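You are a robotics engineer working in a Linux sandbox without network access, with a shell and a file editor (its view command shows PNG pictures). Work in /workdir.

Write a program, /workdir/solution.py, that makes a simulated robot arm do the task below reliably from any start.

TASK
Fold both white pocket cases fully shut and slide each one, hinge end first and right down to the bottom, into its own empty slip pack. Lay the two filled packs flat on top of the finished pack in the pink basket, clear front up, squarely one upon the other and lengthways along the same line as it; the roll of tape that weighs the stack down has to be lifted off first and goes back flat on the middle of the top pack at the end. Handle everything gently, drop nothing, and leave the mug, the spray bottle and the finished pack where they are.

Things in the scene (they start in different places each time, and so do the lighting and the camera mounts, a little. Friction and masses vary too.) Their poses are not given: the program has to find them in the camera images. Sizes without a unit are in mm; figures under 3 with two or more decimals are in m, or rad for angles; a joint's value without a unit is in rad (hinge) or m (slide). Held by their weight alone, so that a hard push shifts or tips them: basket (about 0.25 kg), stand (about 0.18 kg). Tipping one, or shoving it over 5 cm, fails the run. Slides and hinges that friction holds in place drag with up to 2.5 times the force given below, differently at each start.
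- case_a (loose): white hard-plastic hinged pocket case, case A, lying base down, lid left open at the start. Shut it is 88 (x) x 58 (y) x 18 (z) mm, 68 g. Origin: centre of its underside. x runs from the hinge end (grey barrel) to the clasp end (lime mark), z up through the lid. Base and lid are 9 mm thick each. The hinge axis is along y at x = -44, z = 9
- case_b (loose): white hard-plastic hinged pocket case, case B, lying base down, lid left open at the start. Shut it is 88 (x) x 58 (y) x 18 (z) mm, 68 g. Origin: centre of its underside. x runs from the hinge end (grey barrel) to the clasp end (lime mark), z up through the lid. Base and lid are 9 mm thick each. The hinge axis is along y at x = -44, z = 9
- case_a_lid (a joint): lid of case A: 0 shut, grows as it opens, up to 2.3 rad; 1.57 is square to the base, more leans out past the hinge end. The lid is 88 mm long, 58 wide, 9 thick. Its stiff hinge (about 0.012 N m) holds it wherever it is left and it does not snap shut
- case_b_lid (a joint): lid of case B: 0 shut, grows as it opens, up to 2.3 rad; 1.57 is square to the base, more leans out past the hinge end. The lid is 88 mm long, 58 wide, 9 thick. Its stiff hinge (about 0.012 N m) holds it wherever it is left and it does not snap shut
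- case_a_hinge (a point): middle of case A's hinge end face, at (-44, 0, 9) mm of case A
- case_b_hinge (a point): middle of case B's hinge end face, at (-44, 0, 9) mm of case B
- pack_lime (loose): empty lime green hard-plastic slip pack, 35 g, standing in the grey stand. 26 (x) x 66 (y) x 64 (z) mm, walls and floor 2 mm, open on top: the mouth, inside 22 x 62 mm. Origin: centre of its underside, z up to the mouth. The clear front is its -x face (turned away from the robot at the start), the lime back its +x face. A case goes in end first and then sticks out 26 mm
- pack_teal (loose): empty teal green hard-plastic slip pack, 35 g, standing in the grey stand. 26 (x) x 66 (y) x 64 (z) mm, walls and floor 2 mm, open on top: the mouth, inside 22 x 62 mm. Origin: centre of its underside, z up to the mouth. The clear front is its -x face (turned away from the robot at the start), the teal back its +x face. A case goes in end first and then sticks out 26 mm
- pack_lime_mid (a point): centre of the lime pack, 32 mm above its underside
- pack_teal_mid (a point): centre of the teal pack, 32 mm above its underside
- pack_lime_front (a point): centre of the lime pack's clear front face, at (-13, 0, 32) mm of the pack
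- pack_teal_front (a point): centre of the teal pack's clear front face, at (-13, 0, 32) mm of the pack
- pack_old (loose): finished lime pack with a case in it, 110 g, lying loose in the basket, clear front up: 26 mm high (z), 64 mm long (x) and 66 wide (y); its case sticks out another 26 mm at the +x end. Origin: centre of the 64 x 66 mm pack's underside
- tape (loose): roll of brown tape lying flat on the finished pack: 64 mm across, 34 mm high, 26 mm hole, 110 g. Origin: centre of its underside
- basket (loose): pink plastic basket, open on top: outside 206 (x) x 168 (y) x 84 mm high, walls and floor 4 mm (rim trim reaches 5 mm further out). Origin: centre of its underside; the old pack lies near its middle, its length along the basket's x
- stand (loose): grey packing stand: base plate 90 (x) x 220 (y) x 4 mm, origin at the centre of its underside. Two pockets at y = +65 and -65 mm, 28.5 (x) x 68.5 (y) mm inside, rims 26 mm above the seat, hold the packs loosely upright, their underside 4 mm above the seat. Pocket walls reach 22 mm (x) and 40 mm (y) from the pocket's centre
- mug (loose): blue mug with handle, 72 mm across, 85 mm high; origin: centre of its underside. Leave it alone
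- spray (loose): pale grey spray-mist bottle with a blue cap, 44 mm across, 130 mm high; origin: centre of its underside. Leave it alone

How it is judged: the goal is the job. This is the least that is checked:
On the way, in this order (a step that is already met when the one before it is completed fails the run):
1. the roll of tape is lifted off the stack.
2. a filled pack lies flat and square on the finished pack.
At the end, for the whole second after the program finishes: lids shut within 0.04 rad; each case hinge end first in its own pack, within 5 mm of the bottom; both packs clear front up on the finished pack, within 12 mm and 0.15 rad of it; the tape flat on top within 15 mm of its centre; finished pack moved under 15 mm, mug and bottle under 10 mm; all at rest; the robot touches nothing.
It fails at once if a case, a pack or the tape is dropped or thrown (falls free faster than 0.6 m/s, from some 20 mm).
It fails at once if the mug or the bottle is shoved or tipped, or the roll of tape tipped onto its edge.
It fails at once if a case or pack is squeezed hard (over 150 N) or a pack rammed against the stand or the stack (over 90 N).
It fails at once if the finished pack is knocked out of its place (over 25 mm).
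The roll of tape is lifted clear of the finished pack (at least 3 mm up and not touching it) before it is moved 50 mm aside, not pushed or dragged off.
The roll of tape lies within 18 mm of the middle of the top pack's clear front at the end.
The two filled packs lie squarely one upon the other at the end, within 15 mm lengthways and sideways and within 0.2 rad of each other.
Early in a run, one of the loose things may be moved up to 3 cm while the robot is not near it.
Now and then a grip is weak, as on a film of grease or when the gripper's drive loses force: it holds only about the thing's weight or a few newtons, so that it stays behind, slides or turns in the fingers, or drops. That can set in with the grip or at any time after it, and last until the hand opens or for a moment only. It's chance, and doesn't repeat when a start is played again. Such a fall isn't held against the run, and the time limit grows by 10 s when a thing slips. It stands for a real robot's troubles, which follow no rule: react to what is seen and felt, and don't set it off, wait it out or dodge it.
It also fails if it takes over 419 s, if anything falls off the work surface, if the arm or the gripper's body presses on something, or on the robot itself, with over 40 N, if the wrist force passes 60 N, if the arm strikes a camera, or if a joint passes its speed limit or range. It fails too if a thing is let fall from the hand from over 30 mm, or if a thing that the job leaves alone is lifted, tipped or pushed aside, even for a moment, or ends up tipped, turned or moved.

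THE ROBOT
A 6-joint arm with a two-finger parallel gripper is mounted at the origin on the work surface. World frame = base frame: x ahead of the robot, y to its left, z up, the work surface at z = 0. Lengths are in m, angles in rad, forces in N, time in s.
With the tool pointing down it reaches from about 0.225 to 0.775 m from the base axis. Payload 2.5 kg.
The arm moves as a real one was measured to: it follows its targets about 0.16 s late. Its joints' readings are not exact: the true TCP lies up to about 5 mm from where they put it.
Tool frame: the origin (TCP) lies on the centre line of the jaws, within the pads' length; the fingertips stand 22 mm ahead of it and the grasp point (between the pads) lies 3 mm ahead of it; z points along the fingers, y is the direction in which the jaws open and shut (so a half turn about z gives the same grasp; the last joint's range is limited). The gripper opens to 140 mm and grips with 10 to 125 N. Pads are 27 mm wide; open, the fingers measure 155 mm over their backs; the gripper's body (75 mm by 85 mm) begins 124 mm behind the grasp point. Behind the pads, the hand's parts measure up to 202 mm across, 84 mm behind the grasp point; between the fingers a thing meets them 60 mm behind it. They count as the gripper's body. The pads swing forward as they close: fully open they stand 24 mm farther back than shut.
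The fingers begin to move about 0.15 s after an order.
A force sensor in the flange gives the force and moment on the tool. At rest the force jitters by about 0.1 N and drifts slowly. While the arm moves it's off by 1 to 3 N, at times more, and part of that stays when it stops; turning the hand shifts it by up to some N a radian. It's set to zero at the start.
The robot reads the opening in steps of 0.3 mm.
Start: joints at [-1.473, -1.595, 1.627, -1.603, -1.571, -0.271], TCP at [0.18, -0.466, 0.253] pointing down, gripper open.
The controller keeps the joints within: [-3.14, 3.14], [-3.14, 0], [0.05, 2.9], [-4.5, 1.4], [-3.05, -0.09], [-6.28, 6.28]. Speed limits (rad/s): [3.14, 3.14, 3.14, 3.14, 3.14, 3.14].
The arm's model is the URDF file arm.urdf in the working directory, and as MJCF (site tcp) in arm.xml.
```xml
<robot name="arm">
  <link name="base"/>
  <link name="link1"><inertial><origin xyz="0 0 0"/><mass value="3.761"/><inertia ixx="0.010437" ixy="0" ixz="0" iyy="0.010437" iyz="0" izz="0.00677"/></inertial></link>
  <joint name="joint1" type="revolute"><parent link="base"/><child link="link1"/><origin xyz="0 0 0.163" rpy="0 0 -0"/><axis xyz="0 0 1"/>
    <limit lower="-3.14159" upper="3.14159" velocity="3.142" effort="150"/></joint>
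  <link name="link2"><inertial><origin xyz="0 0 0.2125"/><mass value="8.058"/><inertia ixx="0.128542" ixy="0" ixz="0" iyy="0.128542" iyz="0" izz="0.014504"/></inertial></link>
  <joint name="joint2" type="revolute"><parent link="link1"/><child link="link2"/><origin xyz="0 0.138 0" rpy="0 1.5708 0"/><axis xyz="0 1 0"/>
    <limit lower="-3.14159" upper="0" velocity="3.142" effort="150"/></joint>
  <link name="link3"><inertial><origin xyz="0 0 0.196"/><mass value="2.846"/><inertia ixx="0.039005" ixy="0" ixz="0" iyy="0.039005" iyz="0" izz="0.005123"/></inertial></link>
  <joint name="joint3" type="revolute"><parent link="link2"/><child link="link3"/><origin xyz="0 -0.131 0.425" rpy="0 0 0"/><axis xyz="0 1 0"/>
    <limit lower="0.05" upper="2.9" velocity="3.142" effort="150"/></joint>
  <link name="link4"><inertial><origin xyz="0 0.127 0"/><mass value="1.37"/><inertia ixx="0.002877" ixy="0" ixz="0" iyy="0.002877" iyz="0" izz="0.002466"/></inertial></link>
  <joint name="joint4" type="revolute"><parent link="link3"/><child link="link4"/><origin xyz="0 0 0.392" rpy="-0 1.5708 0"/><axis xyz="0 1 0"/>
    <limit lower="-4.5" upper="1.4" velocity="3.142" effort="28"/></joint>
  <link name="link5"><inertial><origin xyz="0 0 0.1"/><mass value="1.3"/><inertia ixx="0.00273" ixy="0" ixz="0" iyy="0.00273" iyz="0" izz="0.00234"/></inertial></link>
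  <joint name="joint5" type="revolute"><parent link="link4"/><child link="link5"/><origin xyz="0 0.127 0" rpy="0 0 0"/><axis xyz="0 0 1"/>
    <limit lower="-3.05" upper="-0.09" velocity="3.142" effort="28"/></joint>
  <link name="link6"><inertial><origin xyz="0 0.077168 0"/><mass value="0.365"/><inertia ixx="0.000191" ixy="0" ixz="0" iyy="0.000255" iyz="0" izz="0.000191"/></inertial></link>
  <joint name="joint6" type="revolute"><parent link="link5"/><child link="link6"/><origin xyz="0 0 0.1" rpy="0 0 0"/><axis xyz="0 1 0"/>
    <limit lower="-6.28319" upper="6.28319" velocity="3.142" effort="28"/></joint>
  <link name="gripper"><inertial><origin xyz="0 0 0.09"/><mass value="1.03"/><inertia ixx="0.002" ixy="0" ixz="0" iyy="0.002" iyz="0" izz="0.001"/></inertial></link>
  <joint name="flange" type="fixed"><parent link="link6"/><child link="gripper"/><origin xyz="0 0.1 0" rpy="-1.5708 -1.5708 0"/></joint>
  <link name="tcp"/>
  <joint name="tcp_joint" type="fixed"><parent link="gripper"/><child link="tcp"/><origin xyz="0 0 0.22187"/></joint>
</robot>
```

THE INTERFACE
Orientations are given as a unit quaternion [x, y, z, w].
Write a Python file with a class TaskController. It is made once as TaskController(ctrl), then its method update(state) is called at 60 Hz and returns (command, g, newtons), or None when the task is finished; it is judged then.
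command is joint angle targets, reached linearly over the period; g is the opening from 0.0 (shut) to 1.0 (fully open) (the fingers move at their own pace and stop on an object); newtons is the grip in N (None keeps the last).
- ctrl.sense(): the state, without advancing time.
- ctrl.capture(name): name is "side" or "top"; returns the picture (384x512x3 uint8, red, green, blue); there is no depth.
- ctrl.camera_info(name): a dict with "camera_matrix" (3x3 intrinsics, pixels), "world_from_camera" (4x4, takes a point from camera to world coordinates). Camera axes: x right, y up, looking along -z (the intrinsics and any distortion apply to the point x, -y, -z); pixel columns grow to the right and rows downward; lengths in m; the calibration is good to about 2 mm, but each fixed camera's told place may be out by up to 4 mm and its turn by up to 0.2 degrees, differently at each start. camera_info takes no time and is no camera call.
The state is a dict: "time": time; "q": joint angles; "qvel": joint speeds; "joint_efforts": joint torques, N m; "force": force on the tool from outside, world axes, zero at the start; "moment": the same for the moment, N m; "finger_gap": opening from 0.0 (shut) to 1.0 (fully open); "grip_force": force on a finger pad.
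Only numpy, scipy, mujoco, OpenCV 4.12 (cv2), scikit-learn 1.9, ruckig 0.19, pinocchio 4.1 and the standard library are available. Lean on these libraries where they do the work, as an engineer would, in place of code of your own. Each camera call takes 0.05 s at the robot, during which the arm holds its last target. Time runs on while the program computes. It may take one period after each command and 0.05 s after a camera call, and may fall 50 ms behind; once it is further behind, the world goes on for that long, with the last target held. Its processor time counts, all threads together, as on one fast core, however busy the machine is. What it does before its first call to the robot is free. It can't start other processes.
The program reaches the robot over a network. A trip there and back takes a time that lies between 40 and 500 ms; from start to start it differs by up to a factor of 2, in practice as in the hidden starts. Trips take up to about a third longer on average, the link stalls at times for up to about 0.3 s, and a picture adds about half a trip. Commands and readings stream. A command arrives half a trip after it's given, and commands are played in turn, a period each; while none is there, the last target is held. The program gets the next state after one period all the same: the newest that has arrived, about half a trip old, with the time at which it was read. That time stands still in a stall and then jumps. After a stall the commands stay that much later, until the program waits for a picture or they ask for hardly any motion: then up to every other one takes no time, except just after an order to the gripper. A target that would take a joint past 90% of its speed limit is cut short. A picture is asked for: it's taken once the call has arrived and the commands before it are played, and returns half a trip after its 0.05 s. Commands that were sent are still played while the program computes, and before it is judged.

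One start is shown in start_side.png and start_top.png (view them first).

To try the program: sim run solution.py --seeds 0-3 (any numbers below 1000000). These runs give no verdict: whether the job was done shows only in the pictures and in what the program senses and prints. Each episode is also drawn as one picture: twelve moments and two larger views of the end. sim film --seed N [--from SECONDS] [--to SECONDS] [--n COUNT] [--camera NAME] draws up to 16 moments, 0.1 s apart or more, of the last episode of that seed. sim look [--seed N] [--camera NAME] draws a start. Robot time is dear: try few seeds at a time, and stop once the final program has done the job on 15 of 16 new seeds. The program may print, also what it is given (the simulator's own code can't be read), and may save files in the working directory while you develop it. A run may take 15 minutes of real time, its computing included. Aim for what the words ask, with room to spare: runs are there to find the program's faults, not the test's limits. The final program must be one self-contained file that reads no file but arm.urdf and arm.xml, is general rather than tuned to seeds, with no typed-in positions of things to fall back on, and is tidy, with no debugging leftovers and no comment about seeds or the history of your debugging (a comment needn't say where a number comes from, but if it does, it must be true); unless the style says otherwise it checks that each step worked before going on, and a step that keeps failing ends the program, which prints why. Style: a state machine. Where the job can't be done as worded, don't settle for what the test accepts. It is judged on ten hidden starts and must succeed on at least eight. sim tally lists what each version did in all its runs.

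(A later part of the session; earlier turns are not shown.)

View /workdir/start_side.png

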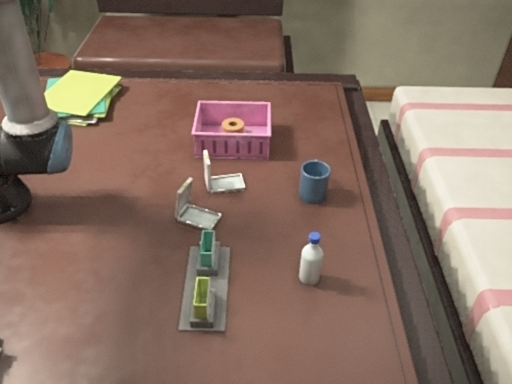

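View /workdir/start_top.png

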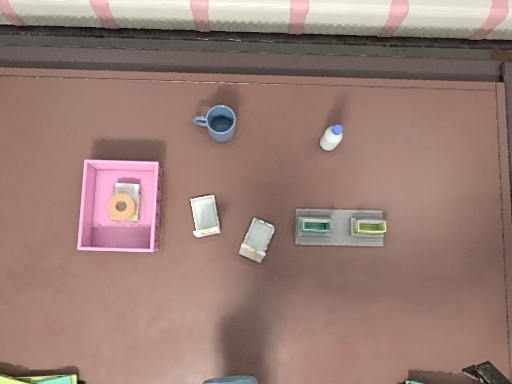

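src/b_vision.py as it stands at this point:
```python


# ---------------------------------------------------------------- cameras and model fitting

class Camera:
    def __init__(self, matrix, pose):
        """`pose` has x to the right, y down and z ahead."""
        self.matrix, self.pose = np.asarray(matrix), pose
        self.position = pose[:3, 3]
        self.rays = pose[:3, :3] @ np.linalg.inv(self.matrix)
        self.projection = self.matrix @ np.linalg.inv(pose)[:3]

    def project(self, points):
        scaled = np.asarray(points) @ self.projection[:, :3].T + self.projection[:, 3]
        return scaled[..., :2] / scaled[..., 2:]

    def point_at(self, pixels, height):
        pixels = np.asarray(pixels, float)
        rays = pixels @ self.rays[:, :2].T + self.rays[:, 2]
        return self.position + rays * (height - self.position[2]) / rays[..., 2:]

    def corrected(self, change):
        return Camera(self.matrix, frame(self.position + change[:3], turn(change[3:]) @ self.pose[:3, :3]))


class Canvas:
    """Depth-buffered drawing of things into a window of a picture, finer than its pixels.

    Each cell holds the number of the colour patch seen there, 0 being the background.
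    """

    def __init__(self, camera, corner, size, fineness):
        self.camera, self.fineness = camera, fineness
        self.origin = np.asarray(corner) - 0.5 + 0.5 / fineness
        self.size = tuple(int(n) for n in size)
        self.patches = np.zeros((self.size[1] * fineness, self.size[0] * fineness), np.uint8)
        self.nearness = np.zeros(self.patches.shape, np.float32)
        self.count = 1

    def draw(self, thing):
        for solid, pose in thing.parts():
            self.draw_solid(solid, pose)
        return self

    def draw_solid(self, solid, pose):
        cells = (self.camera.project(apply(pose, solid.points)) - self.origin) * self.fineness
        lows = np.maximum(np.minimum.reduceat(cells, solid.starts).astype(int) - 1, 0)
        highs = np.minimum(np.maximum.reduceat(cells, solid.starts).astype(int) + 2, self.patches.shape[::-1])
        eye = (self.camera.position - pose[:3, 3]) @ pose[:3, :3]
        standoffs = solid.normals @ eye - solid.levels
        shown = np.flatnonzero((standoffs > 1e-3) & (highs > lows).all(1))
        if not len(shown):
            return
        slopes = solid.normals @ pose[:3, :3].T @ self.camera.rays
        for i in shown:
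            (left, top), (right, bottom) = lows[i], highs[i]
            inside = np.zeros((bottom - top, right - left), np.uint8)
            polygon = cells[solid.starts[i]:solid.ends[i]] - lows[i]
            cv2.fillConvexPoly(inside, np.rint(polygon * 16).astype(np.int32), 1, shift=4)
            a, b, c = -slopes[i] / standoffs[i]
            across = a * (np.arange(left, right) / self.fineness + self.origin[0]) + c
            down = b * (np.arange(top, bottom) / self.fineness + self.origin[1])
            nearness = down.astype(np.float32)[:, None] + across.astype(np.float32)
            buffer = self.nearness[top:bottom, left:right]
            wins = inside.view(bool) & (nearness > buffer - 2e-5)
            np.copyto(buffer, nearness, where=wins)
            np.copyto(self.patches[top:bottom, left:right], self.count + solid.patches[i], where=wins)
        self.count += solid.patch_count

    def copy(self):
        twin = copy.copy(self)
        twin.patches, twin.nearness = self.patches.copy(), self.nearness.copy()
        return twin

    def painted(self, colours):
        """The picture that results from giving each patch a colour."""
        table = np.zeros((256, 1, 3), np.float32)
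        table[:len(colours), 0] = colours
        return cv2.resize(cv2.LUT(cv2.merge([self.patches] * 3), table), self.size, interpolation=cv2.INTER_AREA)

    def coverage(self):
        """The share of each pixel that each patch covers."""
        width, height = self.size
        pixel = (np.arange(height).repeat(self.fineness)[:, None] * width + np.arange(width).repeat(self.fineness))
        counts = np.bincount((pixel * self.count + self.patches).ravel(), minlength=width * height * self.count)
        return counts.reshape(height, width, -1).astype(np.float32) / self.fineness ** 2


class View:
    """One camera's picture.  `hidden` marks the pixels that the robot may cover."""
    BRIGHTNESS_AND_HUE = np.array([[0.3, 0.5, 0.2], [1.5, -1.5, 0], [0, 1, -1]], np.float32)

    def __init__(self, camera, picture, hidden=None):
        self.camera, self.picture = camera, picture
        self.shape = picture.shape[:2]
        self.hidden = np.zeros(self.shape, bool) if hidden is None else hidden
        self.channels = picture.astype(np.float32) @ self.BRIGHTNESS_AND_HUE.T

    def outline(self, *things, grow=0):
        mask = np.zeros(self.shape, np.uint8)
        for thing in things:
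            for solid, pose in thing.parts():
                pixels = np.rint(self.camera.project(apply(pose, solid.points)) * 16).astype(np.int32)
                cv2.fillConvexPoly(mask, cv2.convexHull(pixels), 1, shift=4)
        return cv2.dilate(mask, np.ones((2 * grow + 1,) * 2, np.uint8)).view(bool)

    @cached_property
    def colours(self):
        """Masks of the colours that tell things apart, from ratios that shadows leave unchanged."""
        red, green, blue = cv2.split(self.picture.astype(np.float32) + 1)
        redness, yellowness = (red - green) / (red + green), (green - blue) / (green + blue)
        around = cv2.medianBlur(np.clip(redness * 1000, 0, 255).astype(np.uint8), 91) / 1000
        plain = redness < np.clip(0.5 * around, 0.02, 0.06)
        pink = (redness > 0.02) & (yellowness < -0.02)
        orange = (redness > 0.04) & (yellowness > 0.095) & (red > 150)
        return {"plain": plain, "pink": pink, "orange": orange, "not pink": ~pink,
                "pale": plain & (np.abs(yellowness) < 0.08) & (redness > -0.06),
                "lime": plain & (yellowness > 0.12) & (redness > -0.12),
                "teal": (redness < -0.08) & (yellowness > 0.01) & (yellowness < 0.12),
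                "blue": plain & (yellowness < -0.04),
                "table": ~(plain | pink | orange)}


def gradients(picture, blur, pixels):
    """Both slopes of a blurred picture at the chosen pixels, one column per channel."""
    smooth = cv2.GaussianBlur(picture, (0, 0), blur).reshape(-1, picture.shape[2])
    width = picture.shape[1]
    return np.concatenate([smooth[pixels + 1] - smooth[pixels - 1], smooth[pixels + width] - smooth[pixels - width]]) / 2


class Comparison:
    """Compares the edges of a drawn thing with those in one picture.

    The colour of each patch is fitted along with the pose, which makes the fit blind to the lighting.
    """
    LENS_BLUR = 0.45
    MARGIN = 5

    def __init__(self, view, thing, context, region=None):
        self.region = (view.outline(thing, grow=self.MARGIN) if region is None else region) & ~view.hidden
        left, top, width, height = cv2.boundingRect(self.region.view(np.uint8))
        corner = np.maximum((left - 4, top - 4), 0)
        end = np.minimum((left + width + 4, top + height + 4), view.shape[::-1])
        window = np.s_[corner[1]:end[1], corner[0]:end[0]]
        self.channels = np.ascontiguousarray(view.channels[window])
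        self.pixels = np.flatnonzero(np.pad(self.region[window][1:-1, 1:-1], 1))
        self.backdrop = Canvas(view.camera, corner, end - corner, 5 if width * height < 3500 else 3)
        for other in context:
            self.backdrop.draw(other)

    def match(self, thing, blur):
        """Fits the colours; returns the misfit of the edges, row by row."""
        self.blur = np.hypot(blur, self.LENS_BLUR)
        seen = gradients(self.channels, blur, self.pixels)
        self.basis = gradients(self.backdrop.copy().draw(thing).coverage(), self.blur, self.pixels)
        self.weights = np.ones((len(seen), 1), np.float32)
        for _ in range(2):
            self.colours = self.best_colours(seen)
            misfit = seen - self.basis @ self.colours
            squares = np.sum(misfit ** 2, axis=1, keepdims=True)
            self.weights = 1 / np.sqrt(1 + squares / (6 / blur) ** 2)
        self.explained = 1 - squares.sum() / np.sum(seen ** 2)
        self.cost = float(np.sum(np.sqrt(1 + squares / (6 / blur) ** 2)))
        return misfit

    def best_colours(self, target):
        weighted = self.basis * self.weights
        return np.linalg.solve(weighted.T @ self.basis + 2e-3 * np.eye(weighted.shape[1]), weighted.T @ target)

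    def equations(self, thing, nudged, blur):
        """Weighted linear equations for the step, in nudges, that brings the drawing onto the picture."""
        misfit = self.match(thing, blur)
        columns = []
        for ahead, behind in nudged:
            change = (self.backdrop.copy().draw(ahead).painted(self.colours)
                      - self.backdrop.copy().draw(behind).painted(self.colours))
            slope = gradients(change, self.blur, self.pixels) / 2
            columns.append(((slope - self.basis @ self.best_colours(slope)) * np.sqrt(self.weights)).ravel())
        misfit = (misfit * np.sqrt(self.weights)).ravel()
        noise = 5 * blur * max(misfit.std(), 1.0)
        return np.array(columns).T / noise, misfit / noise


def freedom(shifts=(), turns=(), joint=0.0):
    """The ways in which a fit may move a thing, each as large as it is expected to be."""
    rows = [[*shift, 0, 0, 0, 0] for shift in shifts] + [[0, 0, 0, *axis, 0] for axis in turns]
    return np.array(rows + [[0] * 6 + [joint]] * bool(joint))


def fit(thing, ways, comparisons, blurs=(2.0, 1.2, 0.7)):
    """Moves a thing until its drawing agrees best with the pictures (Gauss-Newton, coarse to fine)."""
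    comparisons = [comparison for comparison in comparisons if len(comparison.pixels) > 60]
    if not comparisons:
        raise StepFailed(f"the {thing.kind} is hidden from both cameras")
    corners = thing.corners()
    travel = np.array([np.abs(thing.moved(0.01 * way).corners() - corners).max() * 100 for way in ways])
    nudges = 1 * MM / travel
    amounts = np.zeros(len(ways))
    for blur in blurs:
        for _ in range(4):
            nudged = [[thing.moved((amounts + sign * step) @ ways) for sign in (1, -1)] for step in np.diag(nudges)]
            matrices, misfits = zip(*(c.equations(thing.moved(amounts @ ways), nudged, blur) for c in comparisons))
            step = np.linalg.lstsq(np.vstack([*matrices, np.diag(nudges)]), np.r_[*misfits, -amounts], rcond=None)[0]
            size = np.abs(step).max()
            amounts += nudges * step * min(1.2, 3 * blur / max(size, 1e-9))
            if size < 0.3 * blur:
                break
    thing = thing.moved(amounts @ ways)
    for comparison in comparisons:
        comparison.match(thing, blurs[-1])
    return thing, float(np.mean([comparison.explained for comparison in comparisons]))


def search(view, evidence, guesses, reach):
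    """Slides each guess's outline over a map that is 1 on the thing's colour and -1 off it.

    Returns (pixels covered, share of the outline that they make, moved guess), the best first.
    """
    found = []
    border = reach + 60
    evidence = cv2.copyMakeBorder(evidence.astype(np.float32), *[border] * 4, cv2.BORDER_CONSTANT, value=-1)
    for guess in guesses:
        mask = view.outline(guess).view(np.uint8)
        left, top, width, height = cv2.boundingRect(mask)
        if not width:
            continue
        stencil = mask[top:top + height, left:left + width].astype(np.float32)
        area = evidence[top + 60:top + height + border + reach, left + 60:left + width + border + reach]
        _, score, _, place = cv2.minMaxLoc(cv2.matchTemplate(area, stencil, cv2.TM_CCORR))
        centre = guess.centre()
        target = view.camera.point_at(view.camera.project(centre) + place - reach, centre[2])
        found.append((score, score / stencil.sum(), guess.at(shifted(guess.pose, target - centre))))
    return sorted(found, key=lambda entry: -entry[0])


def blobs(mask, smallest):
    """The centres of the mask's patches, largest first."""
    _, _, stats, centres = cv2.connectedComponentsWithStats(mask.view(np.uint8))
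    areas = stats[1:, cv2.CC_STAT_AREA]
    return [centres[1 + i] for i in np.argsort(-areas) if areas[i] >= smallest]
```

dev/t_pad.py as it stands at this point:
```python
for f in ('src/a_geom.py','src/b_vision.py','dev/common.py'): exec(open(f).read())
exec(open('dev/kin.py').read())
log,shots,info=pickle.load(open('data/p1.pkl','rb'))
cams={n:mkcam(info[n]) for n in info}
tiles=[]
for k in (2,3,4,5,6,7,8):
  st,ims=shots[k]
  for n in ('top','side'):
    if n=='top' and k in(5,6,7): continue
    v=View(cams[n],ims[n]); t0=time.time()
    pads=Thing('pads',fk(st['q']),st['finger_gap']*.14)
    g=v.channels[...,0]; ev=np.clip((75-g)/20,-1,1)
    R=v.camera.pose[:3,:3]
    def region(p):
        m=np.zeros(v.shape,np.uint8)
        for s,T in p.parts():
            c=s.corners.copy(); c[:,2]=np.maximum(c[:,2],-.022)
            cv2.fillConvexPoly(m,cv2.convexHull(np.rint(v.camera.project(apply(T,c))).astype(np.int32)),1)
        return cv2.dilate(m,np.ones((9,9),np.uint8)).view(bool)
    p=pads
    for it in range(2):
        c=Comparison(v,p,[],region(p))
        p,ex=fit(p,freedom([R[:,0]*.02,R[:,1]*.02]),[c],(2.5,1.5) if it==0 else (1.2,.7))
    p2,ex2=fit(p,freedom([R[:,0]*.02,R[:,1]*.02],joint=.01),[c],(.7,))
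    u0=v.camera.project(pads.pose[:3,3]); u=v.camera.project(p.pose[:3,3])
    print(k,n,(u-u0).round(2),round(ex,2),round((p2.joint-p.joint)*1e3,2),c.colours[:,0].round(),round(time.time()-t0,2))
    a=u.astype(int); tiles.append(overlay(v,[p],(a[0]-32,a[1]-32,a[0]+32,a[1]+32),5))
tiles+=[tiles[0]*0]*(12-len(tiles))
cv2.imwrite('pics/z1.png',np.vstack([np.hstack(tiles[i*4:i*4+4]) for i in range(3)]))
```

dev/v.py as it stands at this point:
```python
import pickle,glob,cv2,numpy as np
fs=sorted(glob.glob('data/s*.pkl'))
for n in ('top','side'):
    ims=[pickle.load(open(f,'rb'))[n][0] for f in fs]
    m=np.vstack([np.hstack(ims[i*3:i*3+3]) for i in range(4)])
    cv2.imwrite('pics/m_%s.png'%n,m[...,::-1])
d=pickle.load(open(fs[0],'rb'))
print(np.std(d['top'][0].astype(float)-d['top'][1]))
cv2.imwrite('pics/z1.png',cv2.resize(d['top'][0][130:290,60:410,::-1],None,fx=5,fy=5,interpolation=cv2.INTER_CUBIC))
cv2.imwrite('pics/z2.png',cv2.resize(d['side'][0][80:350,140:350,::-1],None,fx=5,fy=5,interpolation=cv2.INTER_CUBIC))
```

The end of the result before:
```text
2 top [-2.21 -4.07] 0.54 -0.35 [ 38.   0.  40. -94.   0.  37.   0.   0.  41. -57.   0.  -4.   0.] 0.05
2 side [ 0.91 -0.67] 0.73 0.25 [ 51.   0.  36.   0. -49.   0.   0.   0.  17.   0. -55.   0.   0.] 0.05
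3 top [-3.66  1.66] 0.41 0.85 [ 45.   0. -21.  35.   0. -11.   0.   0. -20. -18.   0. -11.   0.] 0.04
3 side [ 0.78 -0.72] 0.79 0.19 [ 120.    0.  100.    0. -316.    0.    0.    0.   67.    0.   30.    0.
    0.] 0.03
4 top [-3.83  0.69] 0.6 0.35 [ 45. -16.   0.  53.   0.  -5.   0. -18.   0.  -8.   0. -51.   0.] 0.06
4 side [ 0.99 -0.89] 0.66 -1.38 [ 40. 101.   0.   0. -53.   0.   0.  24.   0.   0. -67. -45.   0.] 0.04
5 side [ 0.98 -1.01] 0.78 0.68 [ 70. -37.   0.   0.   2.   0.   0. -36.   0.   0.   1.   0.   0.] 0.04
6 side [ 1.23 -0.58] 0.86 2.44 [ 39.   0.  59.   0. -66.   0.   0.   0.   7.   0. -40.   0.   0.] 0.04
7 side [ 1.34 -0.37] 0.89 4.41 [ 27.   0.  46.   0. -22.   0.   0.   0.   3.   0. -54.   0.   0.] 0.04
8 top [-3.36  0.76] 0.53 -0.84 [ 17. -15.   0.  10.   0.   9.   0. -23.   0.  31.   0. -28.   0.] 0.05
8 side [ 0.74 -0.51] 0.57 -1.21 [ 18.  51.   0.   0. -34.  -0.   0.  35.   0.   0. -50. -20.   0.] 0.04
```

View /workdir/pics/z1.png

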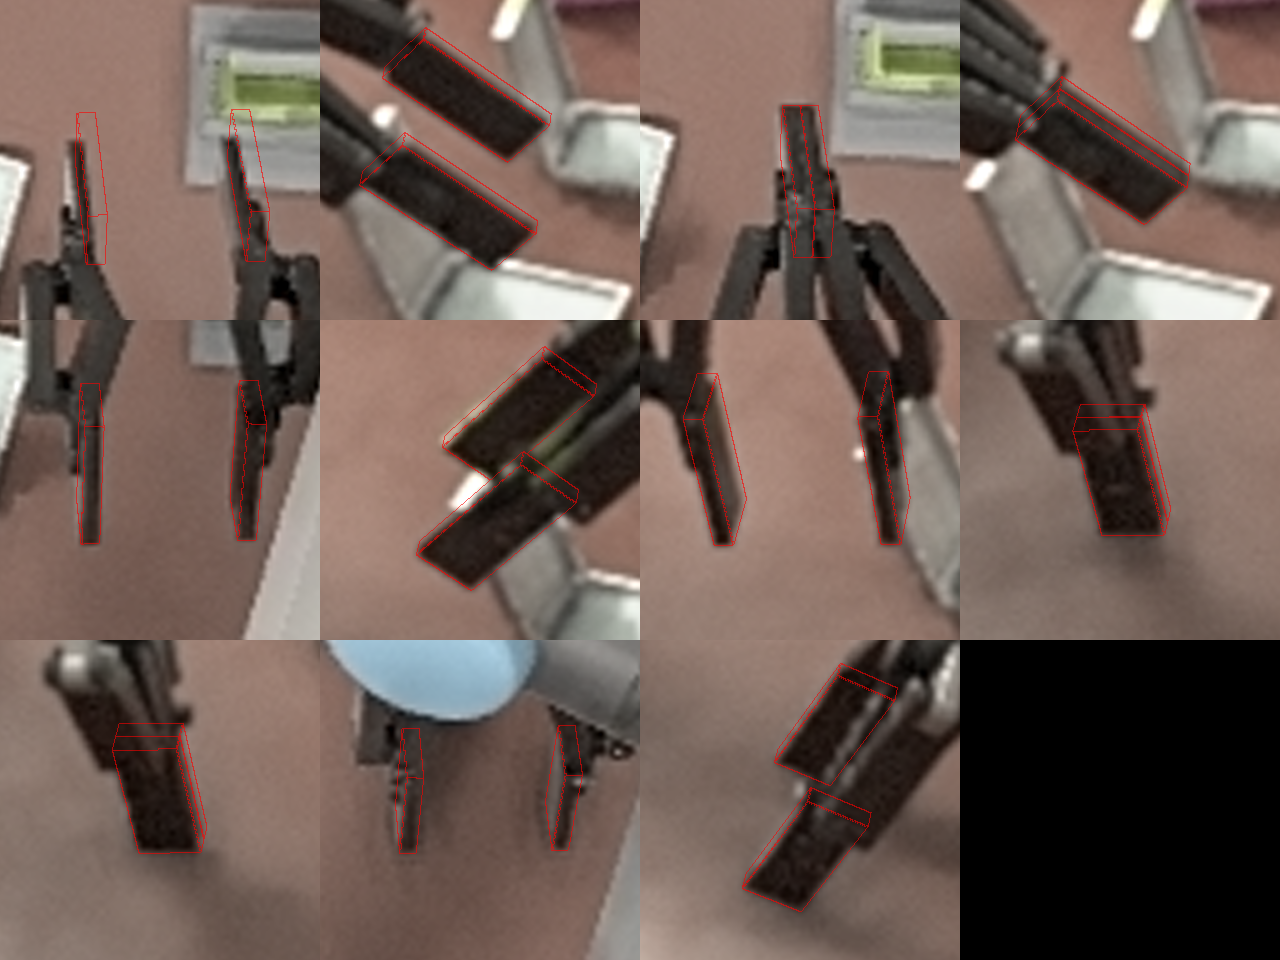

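```bash
cd /workdir; cat > src/c_scene.py <<'E'


# ---------------------------------------------------------------- the scene

CASES, PACKS = ("case A", "case B"), ("lime", "teal")
PACK_THICKNESS = 26 * MM
PACK_MIDDLE = np.array([0, 0, 32]) * MM
PACK_MOUTH = np.array([0, 0, 64]) * MM
PLATE = 4 * MM
FRONT_UP = turn(np.pi / 2 * Y)
ON_TABLE = {"shifts": (0.01 * X, 0.01 * Y), "turns": (0.15 * Z,)}
ANY_WAY = {"shifts": 0.004 * np.eye(3), "turns": 0.08 * np.eye(3)}
JOINT_DOUBT = {"case": 0.4, "filled pack": 4 * MM}


def upward(thing):
    """The world's vertical in the thing's own axes."""
    return thing.pose[2, :3]


def spun(thing, angles):
    return [thing.at(turned_about(thing.pose, thing.centre(), angle * Z)) for angle in angles]


def placed(thing, point, level):
    """The thing with its centre over a point, resting at a level."""
    return thing.at(shifted(thing.pose, point - thing.centre())).resting(level)


def all_round(count, span=2 * np.pi):
    return np.arange(count) * span / count


def workspace(points):
    """The part of the work surface in front of the robot on which the job is laid out."""
    x, y = points[..., 0], points[..., 1]
    return (x > 0.3) & (x < 0.87) & (np.abs(y) < 0.52)


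class Scene:
    """Where the things are, kept up to date from the pictures."""

    def __init__(self):
        self.things = {}
        self.last_seen = {}
        self.views = []

    def __getitem__(self, name):
        return self.things[name]

    def others(self, *names):
        return [thing for name, thing in self.things.items() if name not in names]

    def expect(self, name, thing):
        self.things[name] = thing
        self.last_seen.pop(name, None)

    def neighbours(self, thing, *names):
        return [other for other in self.others(*names) if other.distance(thing.centre()) < 0.13]

    # -- finding things

    def update(self, views):
        """Finds anew every thing whose part of the top picture has changed."""
        self.views, top = views, views[0]
        self.on_table = workspace(top.camera.point_at(np.dstack(np.indices(top.shape)[::-1]), 0.0)) & ~top.hidden
        first = not self.things
        finders = {"basket": self.find_basket, "stand": self.find_stand, "mug": self.find_mug,
                   "spray": self.find_spray, "tape": self.find_tape, "old": self.find_old_pack,
                   **dict.fromkeys(PACKS, self.find_pack), **dict.fromkeys(CASES, self.find_case)}
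        for name, finder in finders.items():
            if (first or name in self.things) and self.changed(name):
                self.things[name] = finder(name)
                self.last_seen[name] = top

    def changed(self, name):
        if name not in self.last_seen:
            return True
        top = self.views[0]
        difference = np.abs(top.channels - self.last_seen[name].channels).max(2)
        return np.count_nonzero(difference[top.outline(self[name], grow=2)] > 20) > 6

    def evidence(self, colour, covering=()):
        top = self.views[0]
        evidence = np.where(top.colours[colour] & self.on_table, 1.0, -1.0)
        evidence[top.hidden | top.outline(*(self[name] for name in covering if name in self.things))] = 0
        return evidence

    def spots(self, name, mask, smallest, height):
        found = [self.views[0].camera.point_at(pixel, height) for pixel in blobs(mask & self.on_table, smallest)]
        if not found:
            raise StepFailed(f"cannot see the {name}")
        return found

    def best_fit(self, name, guesses, ways=ON_TABLE, views=None):
        """Fits each guess to the pictures; returns the one that explains them best, and how well."""
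        views = views or self.views
        regions = [view.outline(*guesses, grow=Comparison.MARGIN) for view in views]
        context = self.neighbours(guesses[0], name)
        comparisons = [Comparison(view, context, region) for view, region in zip(views, regions)]
        ways = freedom(**ways, joint=JOINT_DOUBT.get(guesses[0].kind, 0.0))
        return max((fit(guess, ways, comparisons) for guess in guesses), key=lambda result: result[1])

    def find_large(self, name, colour, spot, angles):
        guesses = spun(Thing(name, frame(spot * (1, 1, 0))), angles)
        _, share, thing = search(self.views[0], self.evidence(colour), guesses, 25)[0]
        if share < 0.3:
            raise StepFailed(f"cannot make out the {name}")
        return thing

    def find_basket(self, name):
        spot = self.spots(name, self.views[0].colours["pink"], 1500, 0.04)[0]
        return self.best_fit(name, [self.find_large(name, "pink", spot, all_round(24, np.pi))], views=self.views[:1])[0]

    def find_stand(self, name):
        spot = self.spots(name, self.views[0].colours["plain"] & ~self.views[0].colours["blue"], 1500, 0.0)[0]
        stand = self.find_large(name, "plain", spot, all_round(36, np.pi) - np.pi / 2)
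        if name in self.things:
            carried = stand.pose @ np.linalg.inv(self[name].pose)
            for pack in filter(self.in_stand, PACKS):
                self.expect(pack, self[pack].at(carried @ self[pack].pose))
        return self.best_fit(name, [stand], views=self.views[:1])[0]

    def find_mug(self, name):
        spot = self.spots(name, self.views[0].colours["blue"], 200, 0.05)[0]
        return self.find_large(name, "plain", spot, all_round(12))

    def find_spray(self, name):
        top = self.views[0]
        spot = self.spots(name, top.colours["blue"] & ~top.outline(self["mug"], grow=6), 25, 0.125)[0]
        return self.find_large(name, "plain", spot, [0.0])

    def find_tape(self, name):
        top = self.views[0]
        pixel = top.camera.project(self.spots(name, top.colours["orange"], 150, 0.0)[0])
        in_basket = top.outline(self["basket"])[int(pixel[1]), int(pixel[0])]
        levels = PLATE + PACK_THICKNESS * np.arange(len(self.stack()) + 2) if in_basket else [0.0]
        guesses = [placed(Thing(name, np.eye(4)), top.camera.point_at(pixel, level + 25 * MM), level) for level in levels]
        guesses = [guess for _, _, guess in search(top, self.evidence("orange"), guesses, 6)]
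        return self.best_fit(name, guesses, {"shifts": ON_TABLE["shifts"]})[0]

    def find_old_pack(self, name):
        if name in self.things and any(self.in_basket(pack) for pack in PACKS):
            return self[name]
        basket = self["basket"].pose
        flat = placed(Thing("filled pack", frame(rotation=basket[:3, :3] @ FRONT_UP)), basket[:3, 3], PLATE)
        evidence = self.evidence("not pink", ["tape"])
        guesses = [search(self.views[0], evidence, spun(flat, end + np.linspace(-0.4, 0.4, 9)), 14)[0][2]
                   for end in (0, np.pi)]
        return replace(self.best_fit(name, guesses)[0], joint=0.0)

    def find_pack(self, name):
        top = self.views[0]
        if name not in self.things:
            spot = self.spots(name, top.colours[name] & top.outline(self["stand"], grow=8), 30, 0.04)[0]
            seats = [self["stand"].pose @ frame((0, y * MM, PLATE), turn(np.pi * Z)) for y in POCKETS]
            seat = min(seats, key=lambda pose: np.linalg.norm(pose[:3, 3] - spot))
            self.things[name] = Thing("pack", seat)
        return self.best_fit(name, [self[name]])[0]

    def find_case(self, name):
        top = self.views[0]
        covering = [other for other in self.things if other != name]
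        evidence = self.evidence("pale", covering)
        if name in self.things:
            case = self[name]
            guesses = spun(case, np.linspace(-0.45, 0.45, 7))
            guesses = [search(top, evidence, guesses, 18)[0][2]]
        else:
            spot = self.spots(name, cv2.erode((evidence > 0).view(np.uint8), np.ones((5, 5))).view(bool), 250, 0.02)[0]
            found = [search(top, evidence, spun(placed(Thing("case", np.eye(4), lid), spot, 0.0), all_round(12, np.pi) + end), 14)[0]
                     for lid in (1.3, 1.7, 2.1) for end in (-np.pi / 2, np.pi / 2)]
            guesses = [guess for _, _, guess in found]
        return self.best_fit(name, guesses)[0]

    # -- what the poses mean

    def in_basket(self, name):
        local = apply(np.linalg.inv(self["basket"].pose), self[name].centre())
        return bool(np.all(np.abs(local[:2]) < (0.103, 0.084)))

    def in_stand(self, name):
        if name not in self.things or upward(self[name])[2] < 0.95:
            return False
        x, y, z = apply(np.linalg.inv(self["stand"].pose), self[name].pose[:3, 3]) / MM
        return abs(x) < 10 and abs(abs(y) - POCKETS[0]) < 10 and z < 15

    def stack_pose(self, layer):
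        """Where a filled pack belongs; layer 0 is the finished pack."""
        return shifted(self["old"].pose, layer * PACK_THICKNESS * Z)

    def stack(self):
        """The filled packs that lie squarely on the finished pack, lowest first."""
        stack = []
        if not all(name in self.things for name in ("old", *PACKS)):
            return stack
        for layer in (1, 2):
            goal = self.stack_pose(layer)
            for name in PACKS:
                pack = self[name]
                offset = np.linalg.norm(apply(pack.pose, PACK_MIDDLE) - apply(goal, PACK_MIDDLE))
                twist = np.linalg.norm(turn_vector(pack.pose[:3, :3] @ goal[:3, :3].T))
                if len(stack) == layer - 1 and pack.kind == "filled pack" and offset < 6 * MM and twist < 0.08:
                    stack.append(name)
        return stack

    def free_spots(self, near, clearance, ignoring=()):
        """Points of bare table in easy reach and in sight of both cameras, nearest to `near` first."""
        top, side = self.views[0], self.views[-1]
        points = np.array([(x, y, 0.0) for x in np.arange(0.38, 0.7, 0.025) for y in np.arange(-0.45, 0.45, 0.025)])
        points = points[np.linalg.norm(points, axis=1) < 0.68]
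        for thing in self.others(*ignoring):
            points = points[thing.distance(points) > clearance + 0.04 * (thing.kind in ("mug", "spray"))]
        bare = (top.colours["table"] | top.outline(*self.others(), grow=4)) & ~top.hidden
        bare = cv2.morphologyEx(bare.view(np.uint8), cv2.MORPH_CLOSE, np.ones((3, 3)))
        for view, mask, size in ((top, bare, 35), (side, ~(side.outline(*self.others(*ignoring)) | side.hidden), 9)):
            mask = cv2.erode(mask.astype(np.uint8), np.ones((size, size)), borderValue=0)
            column, row = np.clip(view.camera.project(points).astype(int), 0, np.array(view.shape[::-1]) - 1).T
            points = points[mask[row, column] > 0]
        return points[np.argsort(np.linalg.norm((points - near)[:, :2], axis=1))]
E
python - <<'E'
s=open('/workdir/src/b_vision.py').read()
s=s.replace('''    def __init__(self, view, thing, context, region=None):
        self.region = (view.outline(thing, grow=self.MARGIN) if region is None else region) & ~view.hidden
        left, top, width, height = cv2.boundingRect(self.region.view(np.uint8))''','''    def __init__(self, view, context, region):
        region = region & ~view.hidden
        left, top, width, height = cv2.boundingRect(region.view(np.uint8))''').replace("np.pad(self.region[","np.pad(region[")
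s=s.replace('''        self.cost = float(np.sum(np.sqrt(1 + squares / (6 / blur) ** 2)))\n''','')
open('/workdir/src/b_vision.py','w').write(s)
E
cat > dev/t_scene.py <<'E'
for f in ('src/a_geom.py','src/b_vision.py','src/c_scene.py','dev/common.py'): exec(open(f).read())
fs=sorted(glob.glob('data/s*.pkl')); tiles=[]
ob=Scene.best_fit
def bf(s,name,*a,**k):
    t=time.time(); r=ob(s,name,*a,**k); print('%s %.2f(%.2fs)'%(name,r[1],time.time()-t),end=' '); return r
Scene.best_fit=bf
for f in fs:
    d=pickle.load(open(f,'rb')); vs=[View(mkcam(d[n+'_info']),d[n][0]) for n in ('top','side')]
    sc=Scene(); t=time.time(); sc.update(vs[:1]); print('\n',f,round(time.time()-t,2))
    print('  ',' '.join('%s(%.0f,%.0f,%.0f|%.2f|%.2f)'%(n,*t.pose[:3,3]*1e3,heading(t.pose[:3,1])-np.pi/2,t.joint) for n,t in sc.things.items()))
    tiles.append(overlay(vs[0],sc.others(),(60,100,430,300),2))
cv2.imwrite('pics/z1.png',np.vstack([np.hstack(tiles[i*3:i*3+3]) for i in range(4)]))
E
OMP_NUM_THREADS=1 python dev/t_scene.py
```

View /workdir/pics/z1.png

```text
basket 0.59(0.23s) stand 0.37(0.11s) tape -0.00(0.07s) old -0.00(0.12s) lime 0.77(0.04s) teal 0.75(0.05s) case A 0.76(0.60s) case B 0.79(0.62s) 
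 data/s0_1009.pkl 2.04
   basket(556,319,0|0.11|0.00) stand(550,-259,-0|-0.08|0.00) mug(766,94,-0|1.57|0.00) spray(750,-238,-0|0.00|0.00) tape(556,324,4|0.00|0.00) old(522,317,17|0.11|0.00) lime(554,-191,4|-3.22|0.00) teal(544,-321,4|-3.21|0.00) case A(490,-24,-0|-0.31|1.83) case B(554,113,0|-0.18|1.73)
basket 0.55(0.20s) stand 0.39(0.09s) tape 0.00(0.07s) old 0.01(0.30s) lime 0.80(0.05s) teal 0.75(0.04s) case A 0.79(0.68s) case B 0.79(0.68s) 
 data/s10_2674.pkl 2.3
   basket(540,296,0|-3.26|0.00) stand(548,-255,-0|-0.14|0.00) mug(760,40,-0|1.05|0.00) spray(763,-232,0|0.00|0.00) tape(540,307,4|0.00|0.00) old(505,309,17|-0.22|0.00) lime(556,-188,4|-3.28|0.00) teal(538,-317,4|-3.29|0.00) case A(506,103,0|-0.17|1.94) case B(545,-57,0|0.24|1.28)
basket 0.54(0.17s) stand 0.42(0.13s) tape 0.00(0.07s) old -0.00(0.12s) lime 0.71(0.07s) teal 0.66(0.05s) case A 0.78(0.63s) case B 0.72(0.66s) 
 data/s11_2671.pkl 2.09
   basket(578,286,0|-3.23|0.00) stand(541,-259,-0|0.13|0.00) mug(764,37,-0|1.57|0.00) spray(753,-200,0|0.00|0.00) tape(581,293,4|0.00|0.00) old(635,282,17|-3.13|0.00) lime(534,-192,4|-3.02|0.00) teal(549,-319,4|-3.02|0.00) case A(508,-40,-0|0.08|1.91) case B(525,95,0|-0.19|1.74)
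basket 0.49(0.17s) stand 0.39(0.16s) tape 0.00(0.07s) old -0.00(0.12s) lime 0.77(0.04s) teal 0.72(0.05s) case A 0.75(0.70s) case B 0.85(1.05s) 
 data/s1_1008.pkl 2.56
   basket(569,291,0|-3.26|0.00) stand(528,-246,-0|0.09|0.00) mug(771,51,-0|-4.19|0.00) spray(773,-221,0|0.00|0.00) tape(575,309,4|0.00|0.00) old(630,293,17|-3.16|0.00) lime(523,-180,4|-3.06|0.00) teal(534,-309,4|-3.06|0.00) case A(536,100,0|-0.08|1.83) case B(539,-39,0|0.38|1.40)
basket 0.60(0.24s) stand 0.47(0.18s) tape 0.01(0.22s) old 0.00(0.12s) lime 0.73(0.05s) teal 0.77(0.05s) case A 0.78(0.67s) case B 0.77(0.78s) 
 data/s2_1363.pkl 2.51
   basket(575,295,0|-3.25|0.00) stand(546,-265,-0|0.19|0.00) mug(755,85,-0|1.57|0.00) spray(750,-233,-0|0.00|0.00) tape(576,305,4|0.00|0.00) old(631,289,17|-3.25|0.00) lime(532,-196,4|-2.96|0.00) teal(558,-323,4|-2.96|0.00) case A(518,99,0|0.37|1.95) case B(505,-54,0|0.10|1.69)
basket 0.48(0.17s) stand 0.34(0.19s) tape 0.00(0.07s) old -0.00(0.13s) lime 0.75(0.04s) teal 0.73(0.03s) case A 0.79(0.75s) case B 0.84(0.61s) 
 data/s3_1359.pkl 2.17
   basket(556,292,0|-3.24|0.00) stand(537,-261,-0|-0.03|0.00) mug(776,56,-0|1.57|0.00) spray(773,-214,-0|0.00|0.00) tape(553,300,4|0.00|0.00) old(611,282,17|-3.34|0.00) lime(535,-324,4|-3.18|0.00) teal(539,-194,4|-3.17|0.00) case A(511,114,0|0.31|1.90) case B(494,-56,0|0.15|1.78)
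basket 0.50(0.17s) stand 0.37(0.14s) tape 0.01(0.15s) old 0.01(0.11s) lime 0.69(0.03s) teal 0.68(0.05s) case A 0.80(0.85s) case B 0.81(0.57s) 
 data/s4_1360.pkl 2.28
   basket(545,286,0|0.02|0.00) stand(552,-265,-0|0.09|0.00) mug(764,66,-0|-4.19|0.00) spray(763,-235,-0|0.00|0.00) tape(532,286,30|0.00|0.00) old(509,286,17|0.02|0.00) lime(557,-327,4|-3.06|0.00) teal(546,-198,4|-3.05|0.00) case A(553,101,-0|-0.32|1.95) case B(483,-41,0|0.22|1.76)
basket 0.46(0.25s) stand 0.38(0.14s) tape -0.00(0.07s) old -0.00(0.12s) lime 0.76(0.03s) teal 0.79(0.05s) case A 0.84(1.31s) case B 0.77(0.81s) 
 data/s5_1361.pkl 2.97
   basket(572,308,0|-0.06|0.00) stand(534,-261,-0|0.16|0.00) mug(760,51,-0|1.57|0.00) spray(742,-194,0|0.00|0.00) tape(567,316,4|0.00|0.00) old(535,314,17|-0.16|0.00) lime(525,-195,4|-2.99|0.00) teal(545,-323,4|-3.00|0.00) case A(549,-59,0|0.31|1.65) case B(535,112,0|-0.40|1.60)
basket 0.58(0.27s) stand 0.40(0.17s) tape 0.00(0.07s) old -0.00(0.12s) lime 0.73(0.03s) teal 0.79(0.02s) case A 0.86(0.76s) case B 0.82(0.72s) 
 data/s6_2019.pkl 2.36
   basket(553,312,0|0.07|0.00) stand(537,-269,-0|0.12|0.00) mug(757,51,-0|-4.19|0.00) spray(767,-248,0|0.00|0.00) tape(555,316,4|0.00|0.00) old(527,310,17|0.07|0.00) lime(530,-206,4|-3.02|0.00) teal(546,-335,4|-3.02|0.00) case A(483,89,0|-0.09|1.40) case B(530,-48,0|-0.22|1.53)
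basket 0.57(0.24s) stand 0.30(0.18s) tape -0.00(0.07s) old 0.00(0.13s) lime 0.76(0.04s) teal 0.68(0.03s) case A 0.82(0.77s) case B 0.82(0.70s) 
 data/s7_2018.pkl 2.35
   basket(563,309,0|-0.06|0.00) stand(538,-269,-0|0.00|0.00) mug(773,40,-0|1.05|0.00) spray(763,-238,0|0.00|0.00) tape(562,325,4|0.00|0.00) old(529,319,17|-0.06|0.00) lime(539,-203,4|-3.14|0.00) teal(539,-333,4|-3.15|0.00) case A(482,99,0|0.33|1.32) case B(530,-46,0|-0.20|1.44)
basket 0.56(0.15s) stand 0.45(0.11s) tape -0.00(0.07s) old 0.00(0.13s) lime 0.77(0.05s) teal 0.74(0.05s) case A 0.76(0.74s) case B 0.71(0.65s) 
 data/s8_2015.pkl 2.14
   basket(558,289,0|-0.03|0.00) stand(567,-280,-0|0.13|0.00) mug(767,62,-0|1.57|0.00) spray(766,-222,-0|0.00|0.00) tape(564,296,4|0.00|0.00) old(531,296,17|-0.03|0.00) lime(557,-212,4|-3.02|0.00) teal(575,-341,4|-3.02|0.00) case A(541,101,0|-0.13|1.94) case B(493,-50,0|0.28|1.62)
basket 0.49(0.28s) stand 0.41(0.21s) tape 0.02(0.23s) old 0.01(0.12s) lime 0.76(0.03s) teal 0.76(0.05s) case A 0.81(0.69s) case B 0.81(0.84s) 
 data/s9_2024.pkl 2.64
   basket(579,291,0|0.06|0.00) stand(532,-275,-0|0.19|0.00) mug(762,37,-0|-4.19|0.00) spray(748,-231,0|0.00|0.00) tape(578,302,30|0.00|0.00) old(551,290,17|0.16|0.00) lime(521,-210,4|-2.95|0.00) teal(545,-337,4|-2.96|0.00) case A(559,-56,0|0.08|1.85) case B(558,115,0|0.05|1.65)
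```

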